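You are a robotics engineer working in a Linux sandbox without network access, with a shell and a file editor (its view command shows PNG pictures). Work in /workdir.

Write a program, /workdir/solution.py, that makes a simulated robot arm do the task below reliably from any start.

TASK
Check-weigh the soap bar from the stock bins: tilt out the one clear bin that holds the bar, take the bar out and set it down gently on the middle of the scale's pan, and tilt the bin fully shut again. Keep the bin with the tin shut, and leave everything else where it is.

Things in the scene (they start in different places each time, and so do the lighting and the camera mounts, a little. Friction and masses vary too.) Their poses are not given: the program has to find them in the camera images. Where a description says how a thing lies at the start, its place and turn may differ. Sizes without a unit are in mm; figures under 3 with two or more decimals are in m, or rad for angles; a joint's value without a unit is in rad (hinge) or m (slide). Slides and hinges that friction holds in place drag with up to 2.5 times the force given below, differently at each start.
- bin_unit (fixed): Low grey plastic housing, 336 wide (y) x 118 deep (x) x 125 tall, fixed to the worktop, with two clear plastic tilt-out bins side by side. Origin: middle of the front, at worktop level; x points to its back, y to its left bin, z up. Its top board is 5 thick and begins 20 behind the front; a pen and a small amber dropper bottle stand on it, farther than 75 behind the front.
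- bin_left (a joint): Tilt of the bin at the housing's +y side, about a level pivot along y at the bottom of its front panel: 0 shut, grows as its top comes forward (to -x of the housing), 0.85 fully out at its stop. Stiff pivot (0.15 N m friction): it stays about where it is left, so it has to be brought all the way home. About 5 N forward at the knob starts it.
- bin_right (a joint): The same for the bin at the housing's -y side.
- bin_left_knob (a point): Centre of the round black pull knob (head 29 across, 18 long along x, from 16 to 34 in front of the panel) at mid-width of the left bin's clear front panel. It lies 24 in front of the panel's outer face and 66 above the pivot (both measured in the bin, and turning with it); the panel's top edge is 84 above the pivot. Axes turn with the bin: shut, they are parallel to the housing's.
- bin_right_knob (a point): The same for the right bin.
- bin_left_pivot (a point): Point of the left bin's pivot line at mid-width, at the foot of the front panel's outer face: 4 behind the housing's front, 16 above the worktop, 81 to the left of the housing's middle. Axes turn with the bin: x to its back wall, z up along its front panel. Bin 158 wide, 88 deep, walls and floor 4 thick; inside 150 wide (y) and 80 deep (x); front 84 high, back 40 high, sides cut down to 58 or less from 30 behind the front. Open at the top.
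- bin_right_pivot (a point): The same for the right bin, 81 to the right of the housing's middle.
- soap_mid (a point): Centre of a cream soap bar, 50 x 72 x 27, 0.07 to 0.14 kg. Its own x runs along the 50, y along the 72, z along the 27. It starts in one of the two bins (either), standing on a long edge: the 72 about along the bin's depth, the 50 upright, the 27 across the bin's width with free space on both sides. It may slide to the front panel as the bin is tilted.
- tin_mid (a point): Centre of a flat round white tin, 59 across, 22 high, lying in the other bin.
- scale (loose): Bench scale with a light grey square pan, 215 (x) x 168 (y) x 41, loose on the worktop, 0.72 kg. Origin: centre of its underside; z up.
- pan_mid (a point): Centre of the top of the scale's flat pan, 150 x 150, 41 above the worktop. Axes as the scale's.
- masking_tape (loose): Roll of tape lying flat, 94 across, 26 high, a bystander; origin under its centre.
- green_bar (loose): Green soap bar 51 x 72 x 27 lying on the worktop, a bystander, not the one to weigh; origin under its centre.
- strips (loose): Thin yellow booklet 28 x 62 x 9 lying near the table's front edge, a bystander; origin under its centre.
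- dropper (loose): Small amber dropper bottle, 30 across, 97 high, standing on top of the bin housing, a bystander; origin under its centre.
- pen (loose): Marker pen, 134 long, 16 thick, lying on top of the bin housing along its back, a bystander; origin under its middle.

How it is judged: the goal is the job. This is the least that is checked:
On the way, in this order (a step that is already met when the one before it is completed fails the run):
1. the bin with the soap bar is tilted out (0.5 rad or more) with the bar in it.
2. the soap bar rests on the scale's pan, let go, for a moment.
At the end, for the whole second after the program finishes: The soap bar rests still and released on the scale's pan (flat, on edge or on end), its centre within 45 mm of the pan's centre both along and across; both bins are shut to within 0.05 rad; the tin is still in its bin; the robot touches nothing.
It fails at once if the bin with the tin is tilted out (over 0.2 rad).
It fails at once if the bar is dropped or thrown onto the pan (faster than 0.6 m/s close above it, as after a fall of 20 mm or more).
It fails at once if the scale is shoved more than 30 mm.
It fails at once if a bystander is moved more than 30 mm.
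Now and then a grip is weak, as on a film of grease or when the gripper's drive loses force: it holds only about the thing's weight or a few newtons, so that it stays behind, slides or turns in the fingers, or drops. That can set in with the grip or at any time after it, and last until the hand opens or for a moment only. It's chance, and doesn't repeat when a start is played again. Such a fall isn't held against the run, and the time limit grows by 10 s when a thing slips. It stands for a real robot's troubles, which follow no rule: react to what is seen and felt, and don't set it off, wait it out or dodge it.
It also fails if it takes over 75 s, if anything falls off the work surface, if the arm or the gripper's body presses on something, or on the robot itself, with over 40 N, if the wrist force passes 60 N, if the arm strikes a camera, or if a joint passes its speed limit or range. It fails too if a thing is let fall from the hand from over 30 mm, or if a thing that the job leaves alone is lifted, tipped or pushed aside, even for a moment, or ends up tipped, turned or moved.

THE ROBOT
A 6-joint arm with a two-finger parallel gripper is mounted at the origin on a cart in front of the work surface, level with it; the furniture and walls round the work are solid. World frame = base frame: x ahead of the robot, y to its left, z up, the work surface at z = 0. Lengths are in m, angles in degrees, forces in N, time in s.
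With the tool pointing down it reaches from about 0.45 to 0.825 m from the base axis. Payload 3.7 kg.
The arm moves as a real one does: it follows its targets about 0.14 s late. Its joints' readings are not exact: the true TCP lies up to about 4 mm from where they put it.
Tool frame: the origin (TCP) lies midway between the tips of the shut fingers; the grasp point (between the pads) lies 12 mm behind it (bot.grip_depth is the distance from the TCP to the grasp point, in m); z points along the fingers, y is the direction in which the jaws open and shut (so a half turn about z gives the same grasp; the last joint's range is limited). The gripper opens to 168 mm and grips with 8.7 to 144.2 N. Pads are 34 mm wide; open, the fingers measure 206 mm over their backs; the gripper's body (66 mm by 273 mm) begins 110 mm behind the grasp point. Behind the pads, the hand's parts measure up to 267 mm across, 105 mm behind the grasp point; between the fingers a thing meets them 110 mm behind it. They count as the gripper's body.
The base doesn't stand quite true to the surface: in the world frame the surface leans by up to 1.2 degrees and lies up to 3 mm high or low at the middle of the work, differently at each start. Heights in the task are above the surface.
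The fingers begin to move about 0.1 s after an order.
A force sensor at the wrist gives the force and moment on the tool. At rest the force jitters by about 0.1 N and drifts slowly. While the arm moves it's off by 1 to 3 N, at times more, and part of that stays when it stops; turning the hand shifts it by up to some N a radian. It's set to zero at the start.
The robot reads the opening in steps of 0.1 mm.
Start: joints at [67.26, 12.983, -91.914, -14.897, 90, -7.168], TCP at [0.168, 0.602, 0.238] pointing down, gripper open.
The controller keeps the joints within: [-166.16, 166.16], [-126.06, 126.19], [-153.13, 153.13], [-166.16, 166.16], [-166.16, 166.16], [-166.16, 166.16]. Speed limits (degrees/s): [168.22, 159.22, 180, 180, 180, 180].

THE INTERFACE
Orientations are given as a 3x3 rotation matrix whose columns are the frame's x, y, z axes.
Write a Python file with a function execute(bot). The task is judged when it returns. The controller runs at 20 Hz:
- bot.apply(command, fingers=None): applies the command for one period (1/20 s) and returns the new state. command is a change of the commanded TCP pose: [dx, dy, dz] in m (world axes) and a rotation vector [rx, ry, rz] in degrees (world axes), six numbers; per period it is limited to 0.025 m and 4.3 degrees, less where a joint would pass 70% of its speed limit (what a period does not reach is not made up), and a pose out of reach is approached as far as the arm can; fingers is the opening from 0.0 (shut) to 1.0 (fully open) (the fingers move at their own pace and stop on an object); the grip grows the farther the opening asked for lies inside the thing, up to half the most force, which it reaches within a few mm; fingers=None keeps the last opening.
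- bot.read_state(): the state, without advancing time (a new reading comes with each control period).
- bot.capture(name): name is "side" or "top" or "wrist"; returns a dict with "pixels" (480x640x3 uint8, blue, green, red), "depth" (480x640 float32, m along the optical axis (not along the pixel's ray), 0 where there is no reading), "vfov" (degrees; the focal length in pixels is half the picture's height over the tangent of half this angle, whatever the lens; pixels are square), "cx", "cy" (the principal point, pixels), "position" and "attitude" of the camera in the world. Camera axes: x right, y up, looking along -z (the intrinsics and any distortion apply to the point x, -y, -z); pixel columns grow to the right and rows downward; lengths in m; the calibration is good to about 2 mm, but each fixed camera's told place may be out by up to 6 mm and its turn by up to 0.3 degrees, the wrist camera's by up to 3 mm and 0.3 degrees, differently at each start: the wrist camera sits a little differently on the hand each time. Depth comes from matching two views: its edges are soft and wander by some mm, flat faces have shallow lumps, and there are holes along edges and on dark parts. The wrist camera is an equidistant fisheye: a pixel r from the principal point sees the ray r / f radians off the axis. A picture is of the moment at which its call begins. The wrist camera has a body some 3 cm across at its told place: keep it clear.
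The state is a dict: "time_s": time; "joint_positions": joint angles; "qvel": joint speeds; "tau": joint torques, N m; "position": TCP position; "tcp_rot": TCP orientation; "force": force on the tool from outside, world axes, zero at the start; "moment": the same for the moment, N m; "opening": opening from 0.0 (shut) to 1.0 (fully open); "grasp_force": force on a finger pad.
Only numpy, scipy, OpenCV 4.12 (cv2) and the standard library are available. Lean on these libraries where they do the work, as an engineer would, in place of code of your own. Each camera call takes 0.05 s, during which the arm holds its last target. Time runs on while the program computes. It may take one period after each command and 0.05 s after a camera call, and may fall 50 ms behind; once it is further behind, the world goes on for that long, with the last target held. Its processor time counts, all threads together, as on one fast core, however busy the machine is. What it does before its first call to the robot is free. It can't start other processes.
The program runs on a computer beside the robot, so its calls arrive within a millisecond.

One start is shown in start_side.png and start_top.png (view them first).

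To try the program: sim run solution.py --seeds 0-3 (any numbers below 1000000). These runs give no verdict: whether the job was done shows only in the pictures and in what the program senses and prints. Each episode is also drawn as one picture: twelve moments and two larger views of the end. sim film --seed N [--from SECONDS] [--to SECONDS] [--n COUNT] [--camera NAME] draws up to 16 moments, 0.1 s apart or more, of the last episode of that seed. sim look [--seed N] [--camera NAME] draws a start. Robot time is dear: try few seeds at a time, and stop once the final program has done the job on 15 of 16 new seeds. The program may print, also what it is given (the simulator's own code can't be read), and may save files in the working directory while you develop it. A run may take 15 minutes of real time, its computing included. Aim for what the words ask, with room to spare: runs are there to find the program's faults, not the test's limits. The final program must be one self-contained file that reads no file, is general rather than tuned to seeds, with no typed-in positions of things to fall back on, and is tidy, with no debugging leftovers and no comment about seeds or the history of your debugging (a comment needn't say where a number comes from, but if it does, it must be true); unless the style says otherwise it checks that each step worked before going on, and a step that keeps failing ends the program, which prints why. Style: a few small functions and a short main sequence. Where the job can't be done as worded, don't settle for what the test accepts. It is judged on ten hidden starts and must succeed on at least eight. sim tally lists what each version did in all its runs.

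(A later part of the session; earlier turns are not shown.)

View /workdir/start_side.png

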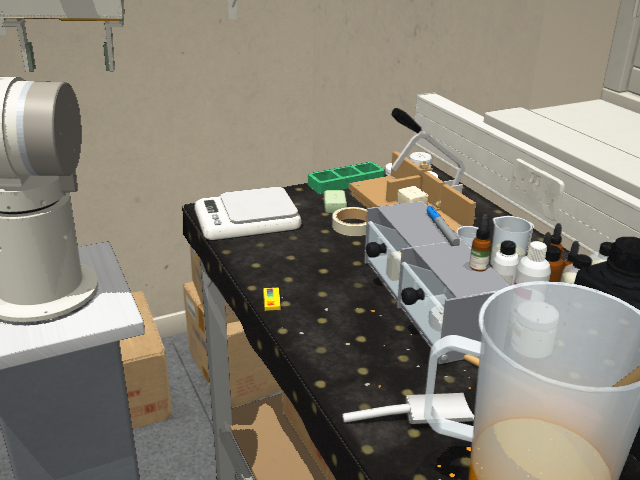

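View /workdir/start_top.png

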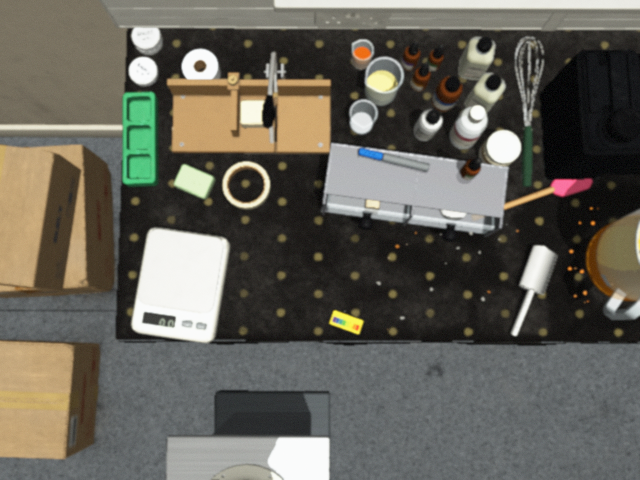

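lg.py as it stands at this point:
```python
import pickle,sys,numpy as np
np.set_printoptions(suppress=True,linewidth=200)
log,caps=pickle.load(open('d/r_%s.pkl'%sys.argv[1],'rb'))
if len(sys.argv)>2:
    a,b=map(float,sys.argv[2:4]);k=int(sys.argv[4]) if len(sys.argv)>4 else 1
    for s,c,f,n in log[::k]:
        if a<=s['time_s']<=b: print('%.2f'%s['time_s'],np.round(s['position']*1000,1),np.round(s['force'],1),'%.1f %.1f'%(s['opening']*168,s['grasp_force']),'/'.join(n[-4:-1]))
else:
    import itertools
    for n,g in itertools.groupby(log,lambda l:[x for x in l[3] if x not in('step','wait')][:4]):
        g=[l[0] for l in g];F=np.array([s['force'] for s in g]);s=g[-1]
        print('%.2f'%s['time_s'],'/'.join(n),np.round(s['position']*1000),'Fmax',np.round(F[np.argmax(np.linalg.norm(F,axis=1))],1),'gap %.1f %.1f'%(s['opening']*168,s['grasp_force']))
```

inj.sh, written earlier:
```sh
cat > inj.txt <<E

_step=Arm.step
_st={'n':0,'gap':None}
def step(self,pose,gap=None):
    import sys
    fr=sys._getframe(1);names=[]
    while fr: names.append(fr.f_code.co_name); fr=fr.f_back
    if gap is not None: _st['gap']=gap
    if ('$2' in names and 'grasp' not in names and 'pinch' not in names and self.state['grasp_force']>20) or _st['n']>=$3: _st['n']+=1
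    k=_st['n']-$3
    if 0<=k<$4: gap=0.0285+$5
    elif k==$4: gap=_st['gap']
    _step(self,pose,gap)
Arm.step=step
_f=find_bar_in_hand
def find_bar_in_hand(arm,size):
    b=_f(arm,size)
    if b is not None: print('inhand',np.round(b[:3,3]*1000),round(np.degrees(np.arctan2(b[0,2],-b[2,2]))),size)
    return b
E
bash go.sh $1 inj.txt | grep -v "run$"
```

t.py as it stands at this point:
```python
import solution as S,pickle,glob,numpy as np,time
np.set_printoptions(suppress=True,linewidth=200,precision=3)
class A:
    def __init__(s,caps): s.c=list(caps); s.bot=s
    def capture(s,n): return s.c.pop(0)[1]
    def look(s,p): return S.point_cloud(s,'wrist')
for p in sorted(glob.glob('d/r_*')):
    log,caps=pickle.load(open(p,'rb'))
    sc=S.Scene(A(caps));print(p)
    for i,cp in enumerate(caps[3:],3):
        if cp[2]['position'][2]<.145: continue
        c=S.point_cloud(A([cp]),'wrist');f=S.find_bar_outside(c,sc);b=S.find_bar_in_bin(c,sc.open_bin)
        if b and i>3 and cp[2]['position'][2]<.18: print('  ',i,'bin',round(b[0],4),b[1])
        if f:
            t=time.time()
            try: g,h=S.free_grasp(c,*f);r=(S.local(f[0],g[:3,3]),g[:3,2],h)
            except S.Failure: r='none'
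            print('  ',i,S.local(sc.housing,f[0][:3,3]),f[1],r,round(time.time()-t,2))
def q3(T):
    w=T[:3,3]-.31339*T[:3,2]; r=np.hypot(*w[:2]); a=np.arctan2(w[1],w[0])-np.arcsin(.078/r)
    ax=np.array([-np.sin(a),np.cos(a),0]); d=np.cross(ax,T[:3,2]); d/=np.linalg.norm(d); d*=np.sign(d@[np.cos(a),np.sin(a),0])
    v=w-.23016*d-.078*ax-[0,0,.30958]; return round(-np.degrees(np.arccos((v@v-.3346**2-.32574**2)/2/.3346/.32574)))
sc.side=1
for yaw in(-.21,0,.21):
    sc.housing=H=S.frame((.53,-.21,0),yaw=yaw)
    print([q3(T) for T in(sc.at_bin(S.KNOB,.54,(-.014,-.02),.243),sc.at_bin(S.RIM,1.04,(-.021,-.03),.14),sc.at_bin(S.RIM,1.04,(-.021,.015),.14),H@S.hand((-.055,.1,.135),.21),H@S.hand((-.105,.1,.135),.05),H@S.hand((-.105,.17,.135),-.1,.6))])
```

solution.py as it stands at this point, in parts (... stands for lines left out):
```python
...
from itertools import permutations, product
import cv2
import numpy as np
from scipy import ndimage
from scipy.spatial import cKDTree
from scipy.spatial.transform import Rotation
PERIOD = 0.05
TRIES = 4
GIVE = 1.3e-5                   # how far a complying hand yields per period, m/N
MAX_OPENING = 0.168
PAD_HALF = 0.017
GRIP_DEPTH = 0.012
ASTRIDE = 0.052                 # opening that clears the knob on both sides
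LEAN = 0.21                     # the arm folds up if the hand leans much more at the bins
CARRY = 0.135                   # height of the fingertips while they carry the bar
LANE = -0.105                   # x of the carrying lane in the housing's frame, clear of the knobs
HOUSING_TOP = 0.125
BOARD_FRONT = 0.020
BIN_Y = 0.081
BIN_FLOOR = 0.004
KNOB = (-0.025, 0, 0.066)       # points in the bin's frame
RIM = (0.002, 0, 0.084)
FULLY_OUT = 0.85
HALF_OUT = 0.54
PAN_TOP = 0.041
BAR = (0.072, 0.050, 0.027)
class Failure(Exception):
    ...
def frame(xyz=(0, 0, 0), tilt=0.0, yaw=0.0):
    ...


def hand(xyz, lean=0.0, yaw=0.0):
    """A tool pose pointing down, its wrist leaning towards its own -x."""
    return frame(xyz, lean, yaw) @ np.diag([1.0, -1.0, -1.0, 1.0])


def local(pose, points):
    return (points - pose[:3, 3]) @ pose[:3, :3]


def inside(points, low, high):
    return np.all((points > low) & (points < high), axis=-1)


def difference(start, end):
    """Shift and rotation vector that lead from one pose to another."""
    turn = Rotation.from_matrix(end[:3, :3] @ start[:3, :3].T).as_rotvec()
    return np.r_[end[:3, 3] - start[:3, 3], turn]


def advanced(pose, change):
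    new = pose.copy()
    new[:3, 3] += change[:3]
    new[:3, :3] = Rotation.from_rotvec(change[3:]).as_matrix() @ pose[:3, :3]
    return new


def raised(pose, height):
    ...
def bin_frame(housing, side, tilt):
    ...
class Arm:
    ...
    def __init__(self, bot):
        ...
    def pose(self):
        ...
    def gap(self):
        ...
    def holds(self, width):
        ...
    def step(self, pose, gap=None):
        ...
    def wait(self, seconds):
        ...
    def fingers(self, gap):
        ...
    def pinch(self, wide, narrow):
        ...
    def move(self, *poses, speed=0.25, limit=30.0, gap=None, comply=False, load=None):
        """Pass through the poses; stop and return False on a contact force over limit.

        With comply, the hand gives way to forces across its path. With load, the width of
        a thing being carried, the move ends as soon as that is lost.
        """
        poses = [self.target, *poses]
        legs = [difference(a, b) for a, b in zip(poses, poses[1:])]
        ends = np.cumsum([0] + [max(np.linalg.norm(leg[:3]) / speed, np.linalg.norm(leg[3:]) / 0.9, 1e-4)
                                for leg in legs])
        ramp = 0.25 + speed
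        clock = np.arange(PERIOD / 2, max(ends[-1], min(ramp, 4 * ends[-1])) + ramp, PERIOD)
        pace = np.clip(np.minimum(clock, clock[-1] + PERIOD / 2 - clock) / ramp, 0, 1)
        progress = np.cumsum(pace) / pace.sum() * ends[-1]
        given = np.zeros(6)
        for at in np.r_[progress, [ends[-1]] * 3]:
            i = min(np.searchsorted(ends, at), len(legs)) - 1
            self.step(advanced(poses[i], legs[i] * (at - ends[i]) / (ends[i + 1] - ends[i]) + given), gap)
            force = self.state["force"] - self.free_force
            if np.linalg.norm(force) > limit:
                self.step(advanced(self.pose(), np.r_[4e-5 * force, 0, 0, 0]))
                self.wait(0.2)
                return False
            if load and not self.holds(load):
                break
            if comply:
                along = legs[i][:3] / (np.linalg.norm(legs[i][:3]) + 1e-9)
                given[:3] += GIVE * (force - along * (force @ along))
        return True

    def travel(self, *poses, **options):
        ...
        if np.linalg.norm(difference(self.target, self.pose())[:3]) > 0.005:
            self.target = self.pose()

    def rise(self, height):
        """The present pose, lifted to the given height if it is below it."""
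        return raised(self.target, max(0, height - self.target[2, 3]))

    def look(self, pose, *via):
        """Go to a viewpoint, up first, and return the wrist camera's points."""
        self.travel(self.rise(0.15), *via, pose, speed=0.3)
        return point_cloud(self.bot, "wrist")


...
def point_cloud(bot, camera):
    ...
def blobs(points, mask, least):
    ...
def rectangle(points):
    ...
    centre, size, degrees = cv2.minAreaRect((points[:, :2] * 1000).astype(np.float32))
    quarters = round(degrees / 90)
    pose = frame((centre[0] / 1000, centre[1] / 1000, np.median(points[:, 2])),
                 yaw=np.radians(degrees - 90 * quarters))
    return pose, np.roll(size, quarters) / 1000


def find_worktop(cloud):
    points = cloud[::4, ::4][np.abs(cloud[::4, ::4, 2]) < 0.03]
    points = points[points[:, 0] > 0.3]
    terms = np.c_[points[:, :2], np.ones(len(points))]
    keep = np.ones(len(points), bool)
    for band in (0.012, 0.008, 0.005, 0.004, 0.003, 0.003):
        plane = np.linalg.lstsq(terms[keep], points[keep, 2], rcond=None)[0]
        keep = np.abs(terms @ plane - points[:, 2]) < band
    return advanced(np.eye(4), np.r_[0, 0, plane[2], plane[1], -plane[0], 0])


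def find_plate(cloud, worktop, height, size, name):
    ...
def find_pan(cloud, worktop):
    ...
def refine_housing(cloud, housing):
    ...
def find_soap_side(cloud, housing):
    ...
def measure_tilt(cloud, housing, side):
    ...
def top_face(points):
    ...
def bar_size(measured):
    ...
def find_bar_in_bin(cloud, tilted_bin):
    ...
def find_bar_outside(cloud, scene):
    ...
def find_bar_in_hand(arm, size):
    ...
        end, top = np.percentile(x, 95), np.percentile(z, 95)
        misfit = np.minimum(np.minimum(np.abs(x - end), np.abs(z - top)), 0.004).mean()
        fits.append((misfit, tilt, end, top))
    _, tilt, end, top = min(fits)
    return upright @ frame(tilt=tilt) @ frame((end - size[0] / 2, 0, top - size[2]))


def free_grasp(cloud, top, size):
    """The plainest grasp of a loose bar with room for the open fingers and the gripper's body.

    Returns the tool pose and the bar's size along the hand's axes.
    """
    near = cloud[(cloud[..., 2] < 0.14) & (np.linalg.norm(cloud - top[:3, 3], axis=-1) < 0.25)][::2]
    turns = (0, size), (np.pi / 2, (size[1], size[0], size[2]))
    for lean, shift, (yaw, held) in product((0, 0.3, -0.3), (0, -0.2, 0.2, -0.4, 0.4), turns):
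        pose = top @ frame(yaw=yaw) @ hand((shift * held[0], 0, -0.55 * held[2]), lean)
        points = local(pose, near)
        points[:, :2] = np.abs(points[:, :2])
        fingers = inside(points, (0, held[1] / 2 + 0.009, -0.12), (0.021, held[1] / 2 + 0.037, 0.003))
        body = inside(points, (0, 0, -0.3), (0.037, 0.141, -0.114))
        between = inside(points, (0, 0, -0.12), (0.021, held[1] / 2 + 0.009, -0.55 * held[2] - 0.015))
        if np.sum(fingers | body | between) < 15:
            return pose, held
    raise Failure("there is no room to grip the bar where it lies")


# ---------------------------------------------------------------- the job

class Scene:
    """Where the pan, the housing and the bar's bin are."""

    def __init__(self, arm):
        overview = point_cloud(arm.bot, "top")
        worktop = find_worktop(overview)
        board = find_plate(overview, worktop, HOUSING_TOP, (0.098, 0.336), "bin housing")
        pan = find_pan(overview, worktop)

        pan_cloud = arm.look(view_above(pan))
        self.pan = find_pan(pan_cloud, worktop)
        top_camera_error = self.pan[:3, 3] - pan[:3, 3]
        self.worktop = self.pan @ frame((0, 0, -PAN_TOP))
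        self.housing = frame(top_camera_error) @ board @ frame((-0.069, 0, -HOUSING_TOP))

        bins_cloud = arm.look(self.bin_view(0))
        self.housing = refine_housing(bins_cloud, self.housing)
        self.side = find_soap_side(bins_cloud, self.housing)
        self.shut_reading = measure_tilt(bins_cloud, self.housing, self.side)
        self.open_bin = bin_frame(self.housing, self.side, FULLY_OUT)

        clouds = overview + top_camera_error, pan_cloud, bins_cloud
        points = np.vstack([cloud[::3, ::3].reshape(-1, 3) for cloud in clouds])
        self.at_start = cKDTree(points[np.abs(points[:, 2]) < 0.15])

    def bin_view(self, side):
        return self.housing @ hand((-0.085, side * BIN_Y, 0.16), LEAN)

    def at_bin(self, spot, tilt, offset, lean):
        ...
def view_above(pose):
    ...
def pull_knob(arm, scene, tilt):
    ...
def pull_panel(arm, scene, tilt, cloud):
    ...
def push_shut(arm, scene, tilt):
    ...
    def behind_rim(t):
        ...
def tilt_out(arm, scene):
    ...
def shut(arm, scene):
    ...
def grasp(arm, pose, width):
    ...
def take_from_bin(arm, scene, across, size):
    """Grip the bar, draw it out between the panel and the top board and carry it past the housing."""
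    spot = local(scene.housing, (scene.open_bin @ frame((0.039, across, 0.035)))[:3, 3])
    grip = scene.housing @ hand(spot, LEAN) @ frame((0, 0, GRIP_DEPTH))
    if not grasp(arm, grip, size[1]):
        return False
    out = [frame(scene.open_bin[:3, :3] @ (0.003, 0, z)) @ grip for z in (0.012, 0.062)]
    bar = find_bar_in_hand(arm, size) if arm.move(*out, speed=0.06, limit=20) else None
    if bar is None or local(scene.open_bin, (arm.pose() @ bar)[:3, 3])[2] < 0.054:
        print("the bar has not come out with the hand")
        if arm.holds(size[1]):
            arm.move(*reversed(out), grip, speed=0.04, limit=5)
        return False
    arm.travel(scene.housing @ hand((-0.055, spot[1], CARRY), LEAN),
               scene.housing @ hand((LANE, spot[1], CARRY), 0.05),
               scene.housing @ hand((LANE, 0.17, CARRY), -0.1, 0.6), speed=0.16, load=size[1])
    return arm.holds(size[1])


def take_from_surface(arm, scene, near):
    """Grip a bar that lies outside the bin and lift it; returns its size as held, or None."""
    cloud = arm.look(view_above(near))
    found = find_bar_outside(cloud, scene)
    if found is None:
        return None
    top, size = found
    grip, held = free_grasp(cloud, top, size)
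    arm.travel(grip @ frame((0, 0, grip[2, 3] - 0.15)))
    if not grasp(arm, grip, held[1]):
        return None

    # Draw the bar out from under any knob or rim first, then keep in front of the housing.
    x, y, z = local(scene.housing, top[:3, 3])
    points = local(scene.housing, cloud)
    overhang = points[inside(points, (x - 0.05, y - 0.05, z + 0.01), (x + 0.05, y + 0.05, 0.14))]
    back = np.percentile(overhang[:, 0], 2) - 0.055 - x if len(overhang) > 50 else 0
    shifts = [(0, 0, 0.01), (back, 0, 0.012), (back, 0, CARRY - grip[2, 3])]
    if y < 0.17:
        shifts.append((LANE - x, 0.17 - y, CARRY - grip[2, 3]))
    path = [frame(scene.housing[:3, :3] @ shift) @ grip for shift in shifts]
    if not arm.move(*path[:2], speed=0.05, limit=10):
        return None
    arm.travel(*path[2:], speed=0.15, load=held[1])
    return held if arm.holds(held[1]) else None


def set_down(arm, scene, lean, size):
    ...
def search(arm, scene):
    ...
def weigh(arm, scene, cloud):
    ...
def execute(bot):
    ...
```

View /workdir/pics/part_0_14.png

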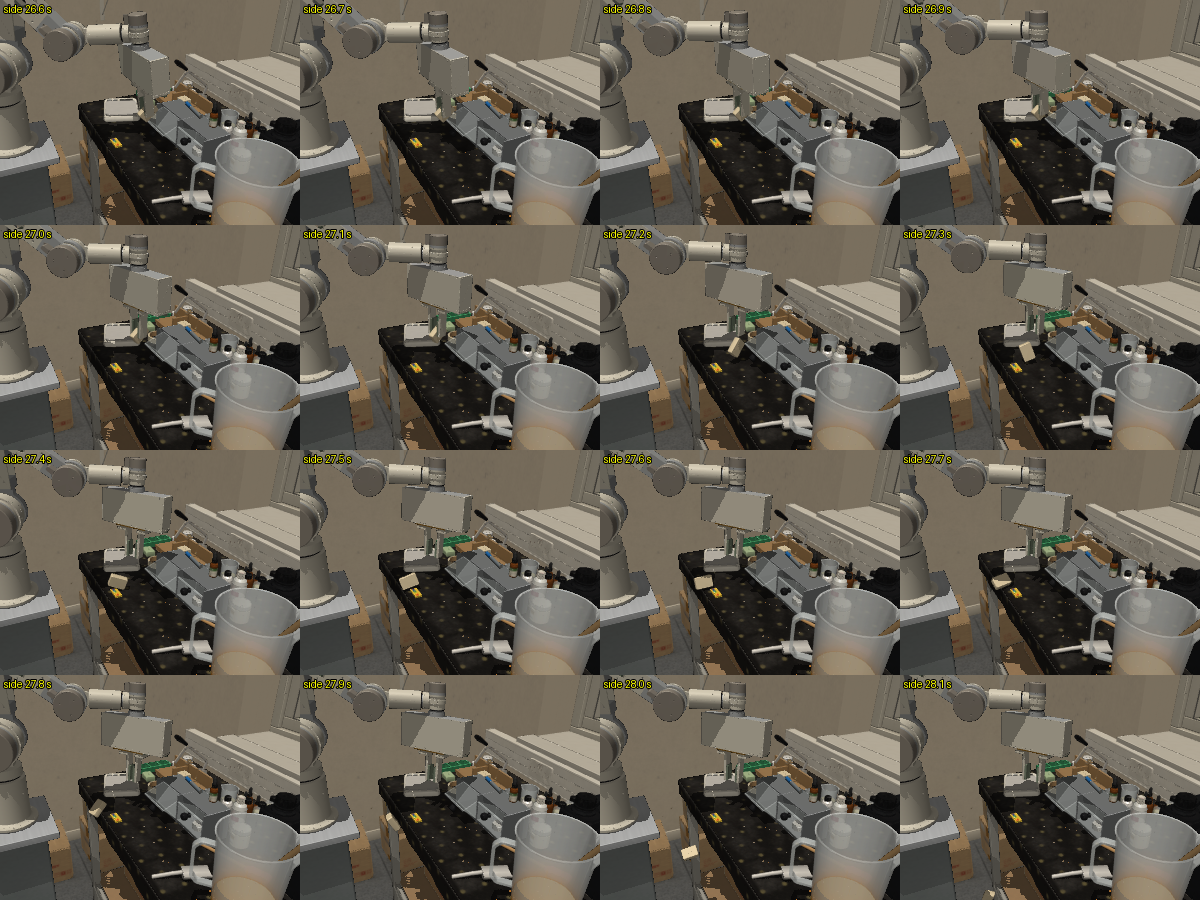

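```bash
cd /workdir; cat edh.py - > ed9.py <<'E'
between('    arm.travel(scene.housing @ hand((-0.055','    return arm.holds(size[1])','''    # Leave sideways, over the bin: a bar that falls on the rim is flung towards the table's edge.
    middle = scene.side * BIN_Y
    route = (-0.05, spot[1], LEAN), (-0.05, middle + 0.095, LEAN), (LANE, middle + 0.14, 0), (LANE, 0.225, 0)
    arm.travel(*[scene.housing @ hand((x, y, CARRY), lean) for x, y, lean in route], speed=0.16, load=size[1])
''')
rep('def look(self, pose, *via)','def look(self, pose)')
rep('self.rise(0.15), *via, pose','raised(self.target, max(0, 0.15 - self.target[2, 3])), pose')
between('    def rise(','    def look(','')
rep('''        """Pass through the poses; stop''','''        """Pass through the poses at a ramped speed; stop''')
rep('''stop and return False on a contact force over limit.
''','''stop and return False on a force over limit.
''')
rep('''    top, size = found
    grip, held = free_grasp(cloud, top, size)
''','''    top, size = found
    grip, held = free_grasp(cloud, top, size)
''')
rep('''def find_worktop(cloud):
''','''def find_worktop(cloud):
    """Frame on the plane fitted to the work surface."""
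''')
rep('''def local(pose, points):
''','''def local(pose, points):
    """The points in the pose's own frame."""
''')
rep('''def advanced(pose, change):
''','''def advanced(pose, change):
    """The pose after a shift and a rotation vector, both in world axes."""
''')
open('solution.py','w').write(s)
E
python3 ed9.py; grep -n "rise\b" solution.py; bash inj.sh 14 take_from_bin 50 10 0.002; bash inj.sh 13 take_from_bin 58 10 0.002
```

```text
427:    The fingers come along the rim's arc and rise a little faster than it, or friction would jam it.
seed 14: stopped at 33.64 s: the arm or the gripper's body pressed on something with over 40 N (gripper body/arm wrist3 on soap_cutter_c0) (33.64 s, 0.24 s of it while the program computed)
  peaks (forces smoothed over 0.04 s; joint_speed as a share of its limit): {'wrist_N': 47.33, 'joint_speed': 0.29}
  printed:
    the bar is in the left bin
    bin tilted to 0.50 rad
    bin tilted to 0.81 rad
    inhand [18.  0. 12.] -36 (0.072, 0.027, 0.05)
    the bar lies 176 mm from the pan's middle
    tag 85349 min q3 -137.3
seed 14 drawn, picture: /workdir/pics/film_38_14.png
seed 13: ran (61.84 s, 0.44 s of it while the program computed)
  peaks (forces smoothed over 0.04 s; joint_speed as a share of its limit): {'wrist_N': 18.71, 'joint_speed': 0.29}
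  printed:
    the bar is in the right bin
    bin tilted to 0.49 rad
    bin tilted to 0.81 rad
    inhand [18.  0. 12.] -36 (0.072, 0.027, 0.05)
    the bar lies 334 mm from the pan's middle
    inhand [ 3.  0. 33.] 1 (0.05, 0.027, 0.072)
    the bar lies 2 mm from the pan's middle
    bin shut to -0.001 rad
    done
    tag 18203 min q3 -132.2
seed 13 drawn, picture: /workdir/pics/film_39_13.png
```

View /workdir/pics/film_38_14.png

```bash
cd /workdir; python3 lg.py 85349 | tail -7
```

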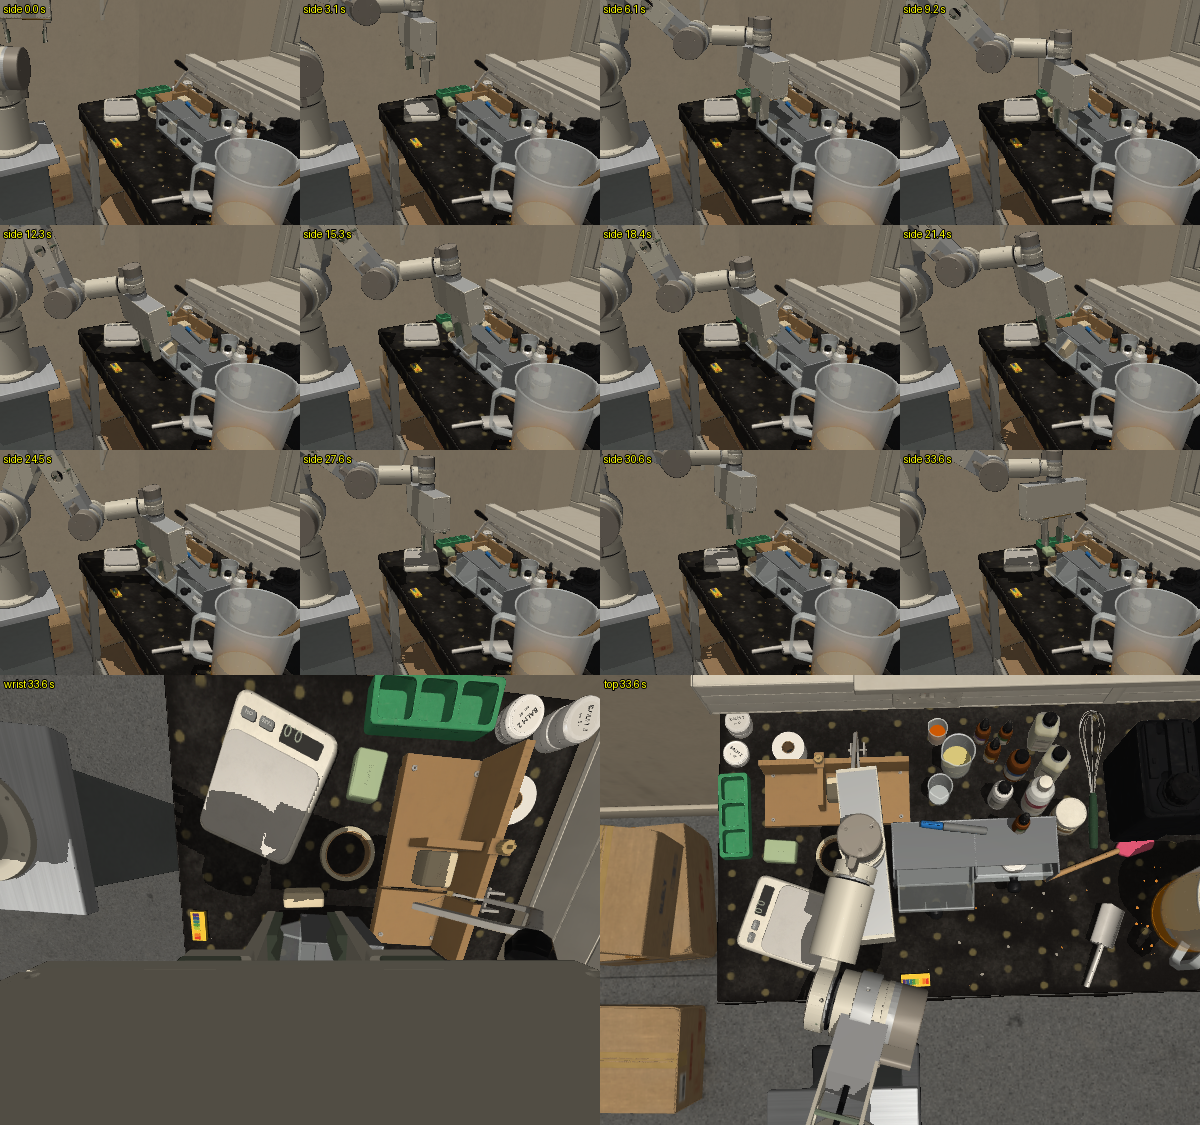

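```text
25.72 weigh/take_from_bin/move [ 534. -206.   98.] Fmax [-0.2 -0.8 -2. ] gap 26.8 72.1
27.47 weigh/take_from_bin/travel/move [466. -65. 132.] Fmax [-0.1 -2.9  2.5] gap 14.7 0.0
27.72 weigh/take_from_bin/travel [464. -62. 131.] Fmax [-0.4  0.9  0.1] gap 11.1 0.0
28.37 weigh/fingers [464. -62. 131.] Fmax [-0.5 -0.  -0. ] gap 52.0 0.0
29.72 weigh/search/look/travel [468.  73. 190.] Fmax [-0.1 -2.8  1.5] gap 52.0 0.0
31.23 weigh/take_from_surface/look/travel [552. -80. 191.] Fmax [ 1.8 -1.4 -1.8] gap 52.0 0.0
33.59 weigh/take_from_surface/travel/move [571. -81. 155.] Fmax [-32.   -3.   22.2] gap 52.0 0.0
```

```bash
cd /workdir; cat edh.py - > ed10.py <<'E'
between('def free_grasp','# ---------------------------------------------------------------- the job','''def obstructed(points, size):
    """Whether points, in the tool frame, lie in the hand's way as it comes down on a bar of this size."""
    half, depth = size[1] / 2, 0.55 * size[2]
    boxes = [((-0.021, half + 0.009, -0.12), (0.021, half + 0.037, 0.003)),     # open fingers
             ((-0.021, 0, -0.12), (0.021, half + 0.009, -depth - 0.015)),       # over the bar
             ((-0.037, 0, -0.2), (0.037, 0.141, -0.114)),                       # gripper's body
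             ((-0.06, 0, -0.5), (0.125, 0.16, -0.2))]                           # wrist and camera
    points = np.c_[points[:, 0], np.abs(points[:, 1]), points[:, 2]]
    return sum(inside(points, *box).sum() for box in boxes) >= 15


def free_grasp(cloud, scene, top, size):
    """The plainest unobstructed grasp of a loose bar: tool pose, and the bar's size along the hand's axes."""
    points = np.vstack([cloud[cloud[..., 2] < 0.14][::2], scene.tall_things])
    points = points[np.linalg.norm(points[:, :2] - top[:2, 3], axis=1) < 0.28]
    turns = (0, size), (np.pi / 2, (size[1], size[0], size[2]))
    for lean, shift, (yaw, held) in product((0, 0.3, -0.3), (0, -0.2, 0.2, -0.4, 0.4), turns):
        pose = top @ frame(yaw=yaw) @ hand((shift * held[0], 0, -0.55 * held[2]), lean)
        if not obstructed(local(pose, points), held):
            return pose, held
    raise Failure("there is no room to grip the bar where it lies")


''')
rep('''        clouds = overview + top_camera_error, pan_cloud, bins_cloud
        points = np.vstack([cloud[::3, ::3].reshape(-1, 3) for cloud in clouds])
''','''        overview += top_camera_error
        self.tall_things = overview[inside(overview, (0.3, -1, 0.14), (1, 0.3, 0.5))]
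        points = np.vstack([cloud[::3, ::3].reshape(-1, 3) for cloud in (overview, pan_cloud, bins_cloud)])
''')
rep('free_grasp(cloud, top, size)\n    arm','free_grasp(cloud, scene, top, size)\n    arm')
between('    shifts = [(0, 0, 0.01)','    path = ','''    up = CARRY - grip[2, 3]
    shifts = (0, 0, 0.01), (back, 0, 0.012), (back, 0, up), (min(LANE - x, 0), max(0.2 - y, 0), up)
''')
open('solution.py','w').write(s)
E
python3 ed10.py; sed -i 's/S.free_grasp(c,\*f)/S.free_grasp(c,sc,*f)/; s/if b and i>3.*//' t.py; python3 t.py | grep -A4 "85349\|33143\|18203\|04543\|75061"; bash inj.sh 14 take_from_bin 50 10 0.002
```

```text
d/r_04543.pkl
   6 [-0.029  0.191  0.029] (0.072, 0.05, 0.027) (array([ 0.   ,  0.02 , -0.015]), array([-0.007, -0.001, -1.   ]), (0.05, 0.072, 0.027)) 0.07
   8 [-0.089  0.341  0.066] (0.072, 0.05, 0.027) (array([-0.   ,  0.   , -0.015]), array([-0.007, -0.001, -1.   ]), (0.072, 0.05, 0.027)) 0.01
   9 [-0.088  0.345  0.065] (0.072, 0.05, 0.027) (array([-0.   ,  0.   , -0.015]), array([-0.007, -0.001, -1.   ]), (0.072, 0.05, 0.027)) 0.01
   10 [-0.089  0.345  0.065] (0.072, 0.05, 0.027) (array([-0.   ,  0.   , -0.015]), array([-0.007, -0.001, -1.   ]), (0.072, 0.05, 0.027)) 0.01
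--
d/r_18203.pkl
   6 [-0.057  0.07   0.074] (0.05, 0.027, 0.072) (array([-0.  ,  0.  , -0.04]), array([-0.007,  0.006, -1.   ]), (0.05, 0.027, 0.072)) 0.01
   7 [-0.059  0.072  0.073] (0.05, 0.027, 0.072) (array([-0.  ,  0.  , -0.04]), array([-0.007,  0.006, -1.   ]), (0.05, 0.027, 0.072)) 0.01
   9 [-0.118  0.399  0.111] (0.027, 0.05, 0.072) (array([-0.  , -0.  , -0.04]), array([-0.007,  0.006, -1.   ]), (0.027, 0.05, 0.072)) 0.01
d/r_22342.pkl
--
d/r_33143.pkl
   6 [-0.044  0.092  0.052] (0.072, 0.027, 0.05) (array([-0.029, -0.   , -0.028]), array([ 0.015,  0.017, -1.   ]), (0.072, 0.027, 0.05)) 0.04
   7 [-0.045  0.094  0.052] (0.072, 0.027, 0.05) (array([ 0.   ,  0.011, -0.028]), array([ 0.217, -0.198, -0.956]), (0.027, 0.072, 0.05)) 0.21
   9 [-0.155  0.347  0.09 ] (0.072, 0.027, 0.05) (array([-0.   , -0.   , -0.027]), array([ 0.015,  0.017, -1.   ]), (0.072, 0.027, 0.05)) 0.01
d/r_37206.pkl
--
d/r_75061.pkl
   7 [-0.12   0.293  0.08 ] (0.027, 0.072, 0.05) (array([-0.   ,  0.   , -0.027]), array([ 0.018, -0.008, -1.   ]), (0.027, 0.072, 0.05)) 0.01
   8 [-0.121  0.292  0.08 ] (0.027, 0.072, 0.05) (array([-0.   ,  0.   , -0.027]), array([ 0.018, -0.008, -1.   ]), (0.027, 0.072, 0.05)) 0.01
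   10 [-0.171  0.407  0.089] (0.027, 0.072, 0.05) (array([-0.   , -0.   , -0.028]), array([ 0.018, -0.008, -1.   ]), (0.027, 0.072, 0.05)) 0.01
d/r_83055.pkl
--
d/r_85349.pkl
   6 [0.001 0.206 0.051] (0.072, 0.027, 0.05) none 0.18
   7 [0.001 0.207 0.052] (0.072, 0.027, 0.05) none 0.2
d/r_98756.pkl
   9 [-0.138  0.378  0.091] (0.027, 0.072, 0.05) (array([ 0.   , -0.   , -0.027]), array([-0.012,  0.001, -1.   ]), (0.027, 0.072, 0.05)) 0.01
seed 14: ran (32.9 s, 0.45 s of it while the program computed)
  peaks (forces smoothed over 0.04 s; joint_speed as a share of its limit): {'wrist_N': 16.57, 'joint_speed': 0.28}
  printed:
    the bar is in the left bin
    bin tilted to 0.50 rad
    bin tilted to 0.81 rad
    inhand [18.  0. 12.] -36 (0.072, 0.027, 0.05)
    the bar lies 177 mm from the pan's middle
    stopped: there is no room to grip the bar where it lies
    tag 85349 min q3 -137.3
seed 14 drawn, picture: /workdir/pics/film_40_14.png
```

```bash
cd /workdir; cat edh.py - > ed11.py <<'E'
rep('''    for lean, shift, (yaw, held) in product((0, 0.3, -0.3), (0, -0.2, 0.2, -0.4, 0.4), turns):
        pose = top @ frame(yaw=yaw) @ hand((shift * held[0], 0, -0.55 * held[2]), lean)''','''    options = product((0, 0.3, -0.3), (0, 0.008, -0.008), (0, -0.2, 0.2, -0.4, 0.4), turns)
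    for lean, aside, along, (yaw, held) in options:
        pose = top @ frame(yaw=yaw) @ hand((along * held[0], aside, -0.55 * held[2]), lean)''')
rep('(-0.021, half + 0.009, -0.12), (0.021, half + 0.037, 0.003)','(-0.021, half + 0.012, -0.12), (0.021, half + 0.036, 0.003)')
rep('(0.021, half + 0.009, -depth','(0.021, half + 0.012, -depth')
open('solution.py','w').write(s)
E
python3 ed11.py; python3 t.py | grep -A2 "85349\|33143"; bash inj.sh 14 take_from_bin 50 10 0.002
```

```text
d/r_33143.pkl
   6 [-0.044  0.092  0.052] (0.072, 0.027, 0.05) (array([-0.029, -0.   , -0.028]), array([ 0.015,  0.017, -1.   ]), (0.072, 0.027, 0.05)) 0.04
   7 [-0.045  0.094  0.052] (0.072, 0.027, 0.05) (array([ 0.   ,  0.005, -0.028]), array([ 0.217, -0.198, -0.956]), (0.027, 0.072, 0.05)) 0.43
--
d/r_85349.pkl
   6 [0.001 0.206 0.051] (0.072, 0.027, 0.05) (array([-0.008,  0.011, -0.028]), array([ 0.048, -0.3  , -0.953]), (0.027, 0.072, 0.05)) 0.46
   7 [0.001 0.206 0.052] (0.072, 0.027, 0.05) (array([-0.029,  0.008, -0.028]), array([ 0.01 , -0.007, -1.   ]), (0.072, 0.027, 0.05)) 0.12
seed 14: ran (61.25 s, 0.6 s of it while the program computed)
  peaks (forces smoothed over 0.04 s; joint_speed as a share of its limit): {'wrist_N': 18.18, 'joint_speed': 0.31}
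  printed:
    the bar is in the left bin
    bin tilted to 0.50 rad
    bin tilted to 0.81 rad
    inhand [18.  0. 12.] -36 (0.072, 0.027, 0.05)
    the bar lies 176 mm from the pan's middle
    inhand [21.  0. 23.] 0 (0.072, 0.027, 0.05)
    the bar lies 13 mm from the pan's middle
    bin shut to -0.002 rad
    done
    tag 85349 min q3 -141.7
seed 14 drawn, picture: /workdir/pics/film_41_14.png
```

```bash
cd /workdir; sim run solution.py --seeds 100-107 | grep -v "drawn" | sed 's/(forces smoothed.*limit)//'
```

```text
seed 100: ran (49.9 s, 0.05 s of it while the program computed)
  peaks : {'wrist_N': 20.42, 'joint_speed': 0.3}
  printed:
    the bar is in the right bin
    bin tilted to 0.51 rad
    bin tilted to 0.82 rad
    the bar lies 6 mm from the pan's middle
    bin shut to -0.001 rad
    done
seed 101: ran (50.66 s, 0.06 s of it while the program computed)
  peaks : {'wrist_N': 16.61, 'joint_speed': 0.29}
  printed:
    the bar is in the right bin
    bin tilted to 0.50 rad
    bin tilted to 0.82 rad
    the bar lies 4 mm from the pan's middle
    bin shut to 0.003 rad
    done
seed 102: ran (49.9 s, 0.05 s of it while the program computed)
  peaks : {'wrist_N': 18.51, 'joint_speed': 0.26}
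  printed:
    the bar is in the right bin
    bin tilted to 0.52 rad
    bin tilted to 0.81 rad
    the bar lies 4 mm from the pan's middle
    bin shut to -0.000 rad
    done
seed 103: ran (49.31 s, 0.06 s of it while the program computed)
  peaks : {'wrist_N': 16.19, 'joint_speed': 0.28}
  printed:
    the bar is in the left bin
    bin tilted to 0.50 rad
    bin tilted to 0.81 rad
    the bar lies 4 mm from the pan's middle
    bin shut to 0.000 rad
    done
seed 104: ran (49.2 s, 0.05 s of it while the program computed)
  peaks : {'wrist_N': 18.2, 'joint_speed': 0.29}
  printed:
    the bar is in the left bin
    bin tilted to 0.50 rad
    bin tilted to 0.82 rad
    the bar lies 5 mm from the pan's middle
    bin shut to -0.002 rad
    done
seed 105: ran (50.16 s, 0.06 s of it while the program computed)
  peaks : {'wrist_N': 16.8, 'joint_speed': 0.27}
  printed:
    the bar is in the right bin
    bin tilted to 0.51 rad
    bin tilted to 0.81 rad
    the bar lies 2 mm from the pan's middle
    bin shut to 0.002 rad
    done
seed 106: ran (49.16 s, 0.06 s of it while the program computed)
  peaks : {'wrist_N': 19.6, 'joint_speed': 0.28}
  printed:
    the bar is in the left bin
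    bin tilted to 0.50 rad
    bin tilted to 0.82 rad
    the bar lies 2 mm from the pan's middle
    bin shut to 0.002 rad
    done
seed 107: ran (49.81 s, 0.06 s of it while the program computed)
  peaks : {'wrist_N': 17.32, 'joint_speed': 0.28}
  printed:
    the bar is in the right bin
    bin tilted to 0.51 rad
    bin tilted to 0.82 rad
    the bar lies 3 mm from the pan's middle
    bin shut to 0.004 rad
    done
8 run
```

```bash
cd /workdir; sim run solution.py --seeds 108-115 | grep -v "drawn" | sed 's/(forces smoothed.*limit)//'
cat > m.py <<'E'
import cv2,glob,os,numpy as np
ims=[]
for s in range(100,116):
    f=max(glob.glob('pics/film_*_%d.png'%s),key=os.path.getmtime);im=cv2.imread(f)
    ims.append(cv2.putText(im[690:1030,690:1170].copy(),str(s),(5,330),0,.8,(0,0,255),2))
cv2.imwrite('a.png',np.vstack([np.hstack(ims[i:i+4]) for i in range(0,16,4)]))
E
python3 m.py; sim tally solution.py | tail -20
```

View /workdir/a.png

```text
seed 108: ran (50.26 s, 0.06 s of it while the program computed)
  peaks : {'wrist_N': 19.43, 'joint_speed': 0.29}
  printed:
    the bar is in the right bin
    bin tilted to 0.50 rad
    bin tilted to 0.82 rad
    the bar lies 7 mm from the pan's middle
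    bin shut to -0.001 rad
    done
seed 109: ran (48.55 s, 0.05 s of it while the program computed)
  peaks : {'wrist_N': 17.69, 'joint_speed': 0.3}
  printed:
    the bar is in the left bin
    bin tilted to 0.53 rad
    bin tilted to 0.81 rad
    the bar lies 2 mm from the pan's middle
    bin shut to 0.002 rad
    done
seed 110: ran (48.95 s, 0.05 s of it while the program computed)
  peaks : {'wrist_N': 18.03, 'joint_speed': 0.29}
  printed:
    the bar is in the left bin
    bin tilted to 0.51 rad
    bin tilted to 0.82 rad
    the bar lies 5 mm from the pan's middle
    bin shut to -0.003 rad
    done
seed 111: ran (49.06 s, 0.06 s of it while the program computed)
  peaks : {'wrist_N': 16.1, 'joint_speed': 0.29}
  printed:
    the bar is in the left bin
    bin tilted to 0.50 rad
    bin tilted to 0.81 rad
    the bar lies 4 mm from the pan's middle
    bin shut to -0.004 rad
    done
seed 112: ran (48.96 s, 0.06 s of it while the program computed)
  peaks : {'wrist_N': 17.21, 'joint_speed': 0.31}
  printed:
    the bar is in the left bin
    bin tilted to 0.52 rad
    bin tilted to 0.81 rad
    the bar lies 1 mm from the pan's middle
    bin shut to -0.007 rad
    done
seed 113: ran (50.06 s, 0.06 s of it while the program computed)
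  peaks : {'wrist_N': 19.42, 'joint_speed': 0.27}
  printed:
    the bar is in the right bin
    bin tilted to 0.51 rad
    bin tilted to 0.82 rad
    the bar lies 1 mm from the pan's middle
    bin shut to -0.001 rad
    done
seed 114: ran (48.81 s, 0.06 s of it while the program computed)
  peaks : {'wrist_N': 19.59, 'joint_speed': 0.29}
  printed:
    the bar is in the left bin
    bin tilted to 0.51 rad
    bin tilted to 0.81 rad
    the bar lies 4 mm from the pan's middle
    bin shut to -0.003 rad
    done
seed 115: ran (49.26 s, 0.06 s of it while the program computed)
  peaks : {'wrist_N': 17.41, 'joint_speed': 0.31}
  printed:
    the bar is in the right bin
    bin tilted to 0.53 rad
    bin tilted to 0.82 rad
    the bar lies 4 mm from the pan's middle
    bin shut to 0.000 rad
    done
8 run
versions 1-12: 30 runs
version 13, dbg.py: 1 runs, on seeds 10; peak wrist force 18 N, highest fall 2 mm, largest shift of a thing to be left alone 0 mm
version 14, dbg.py: 1 runs, on seeds 7; peak wrist force 64 N, highest fall 62 mm, largest shift of a thing to be left alone 0 mm
version 15, dbg.py: 1 runs, on seeds 11; peak wrist force 22 N, highest fall 29 mm, largest shift of a thing to be left alone 2 mm
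version 16, dbg.py: 1 runs, on seeds 12; peak wrist force 18 N, highest fall 57 mm, largest shift of a thing to be left alone 0 mm
version 17, dbg.py: 1 runs, on seeds 13; peak wrist force 19 N, highest fall 10 mm, largest shift of a thing to be left alone 0 mm
version 18, dbg.py: 1 runs, on seeds 7; peak wrist force 17 N, highest fall 81 mm, largest shift of a thing to be left alone 0 mm
version 19, dbg.py: 1 runs, on seeds 14; peak wrist force 17 N, highest fall 808 mm, largest shift of a thing to be left alone 0 mm
version 20, dbg.py: 1 runs, on seeds 14; peak wrist force 47 N, highest fall 63 mm, largest shift of a thing to be left alone 0 mm
version 21, dbg.py: 1 runs, on seeds 13; peak wrist force 19 N, highest fall 79 mm, largest shift of a thing to be left alone 0 mm
version 22, dbg.py: 1 runs, on seeds 14; peak wrist force 17 N, highest fall 82 mm, largest shift of a thing to be left alone 0 mm
version 23, dbg.py: 1 runs, on seeds 14; peak wrist force 18 N, highest fall 72 mm, largest shift of a thing to be left alone 0 mm
version 24, solution.py as it stands: 16 runs, on seeds 100-115; peak wrist force 20 N, highest fall 0 mm, largest shift of a thing to be left alone 0 mm
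```

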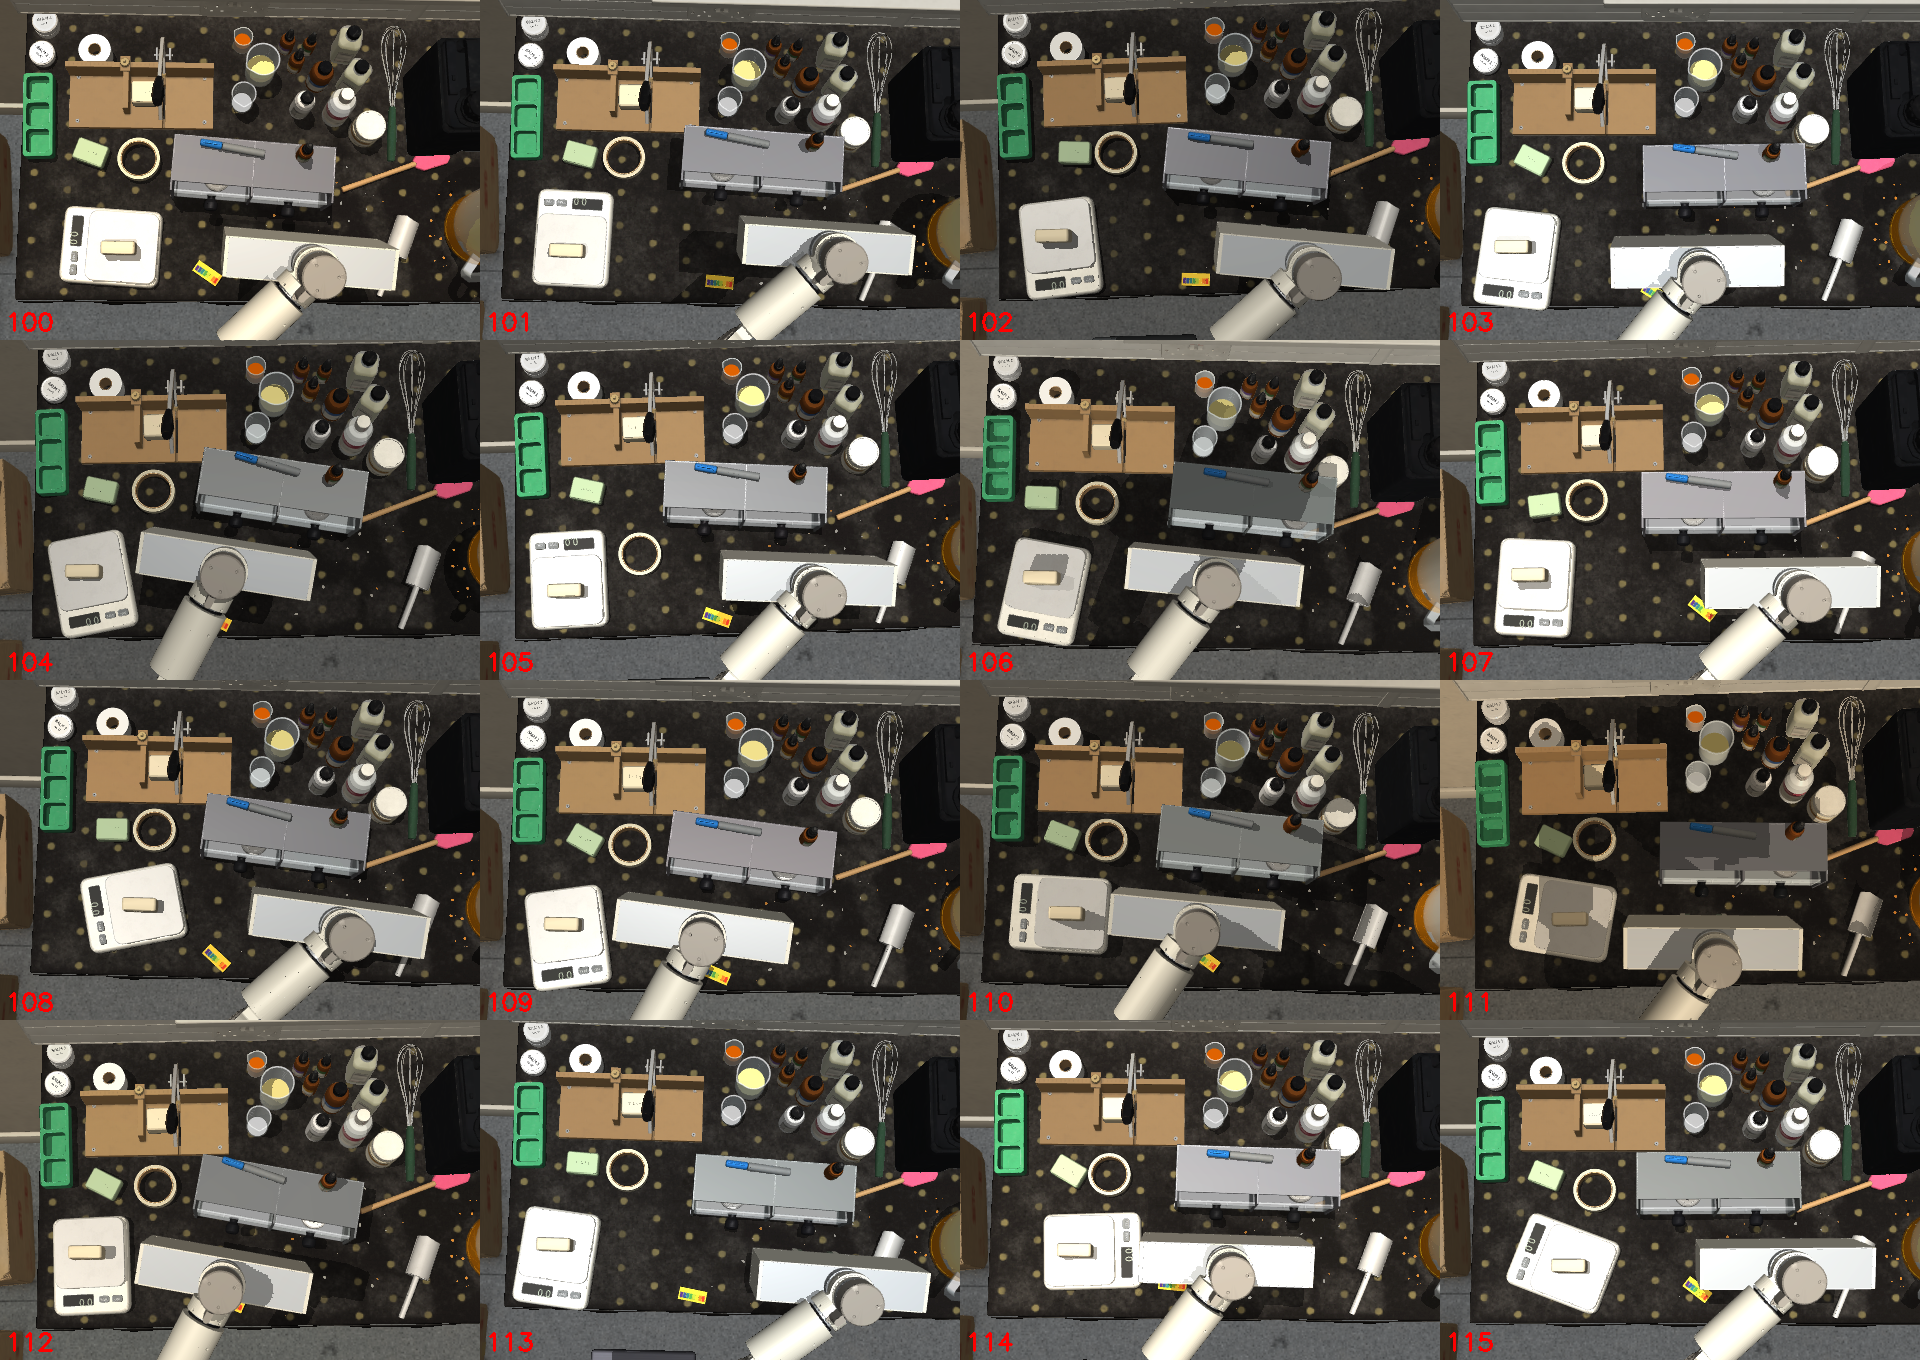

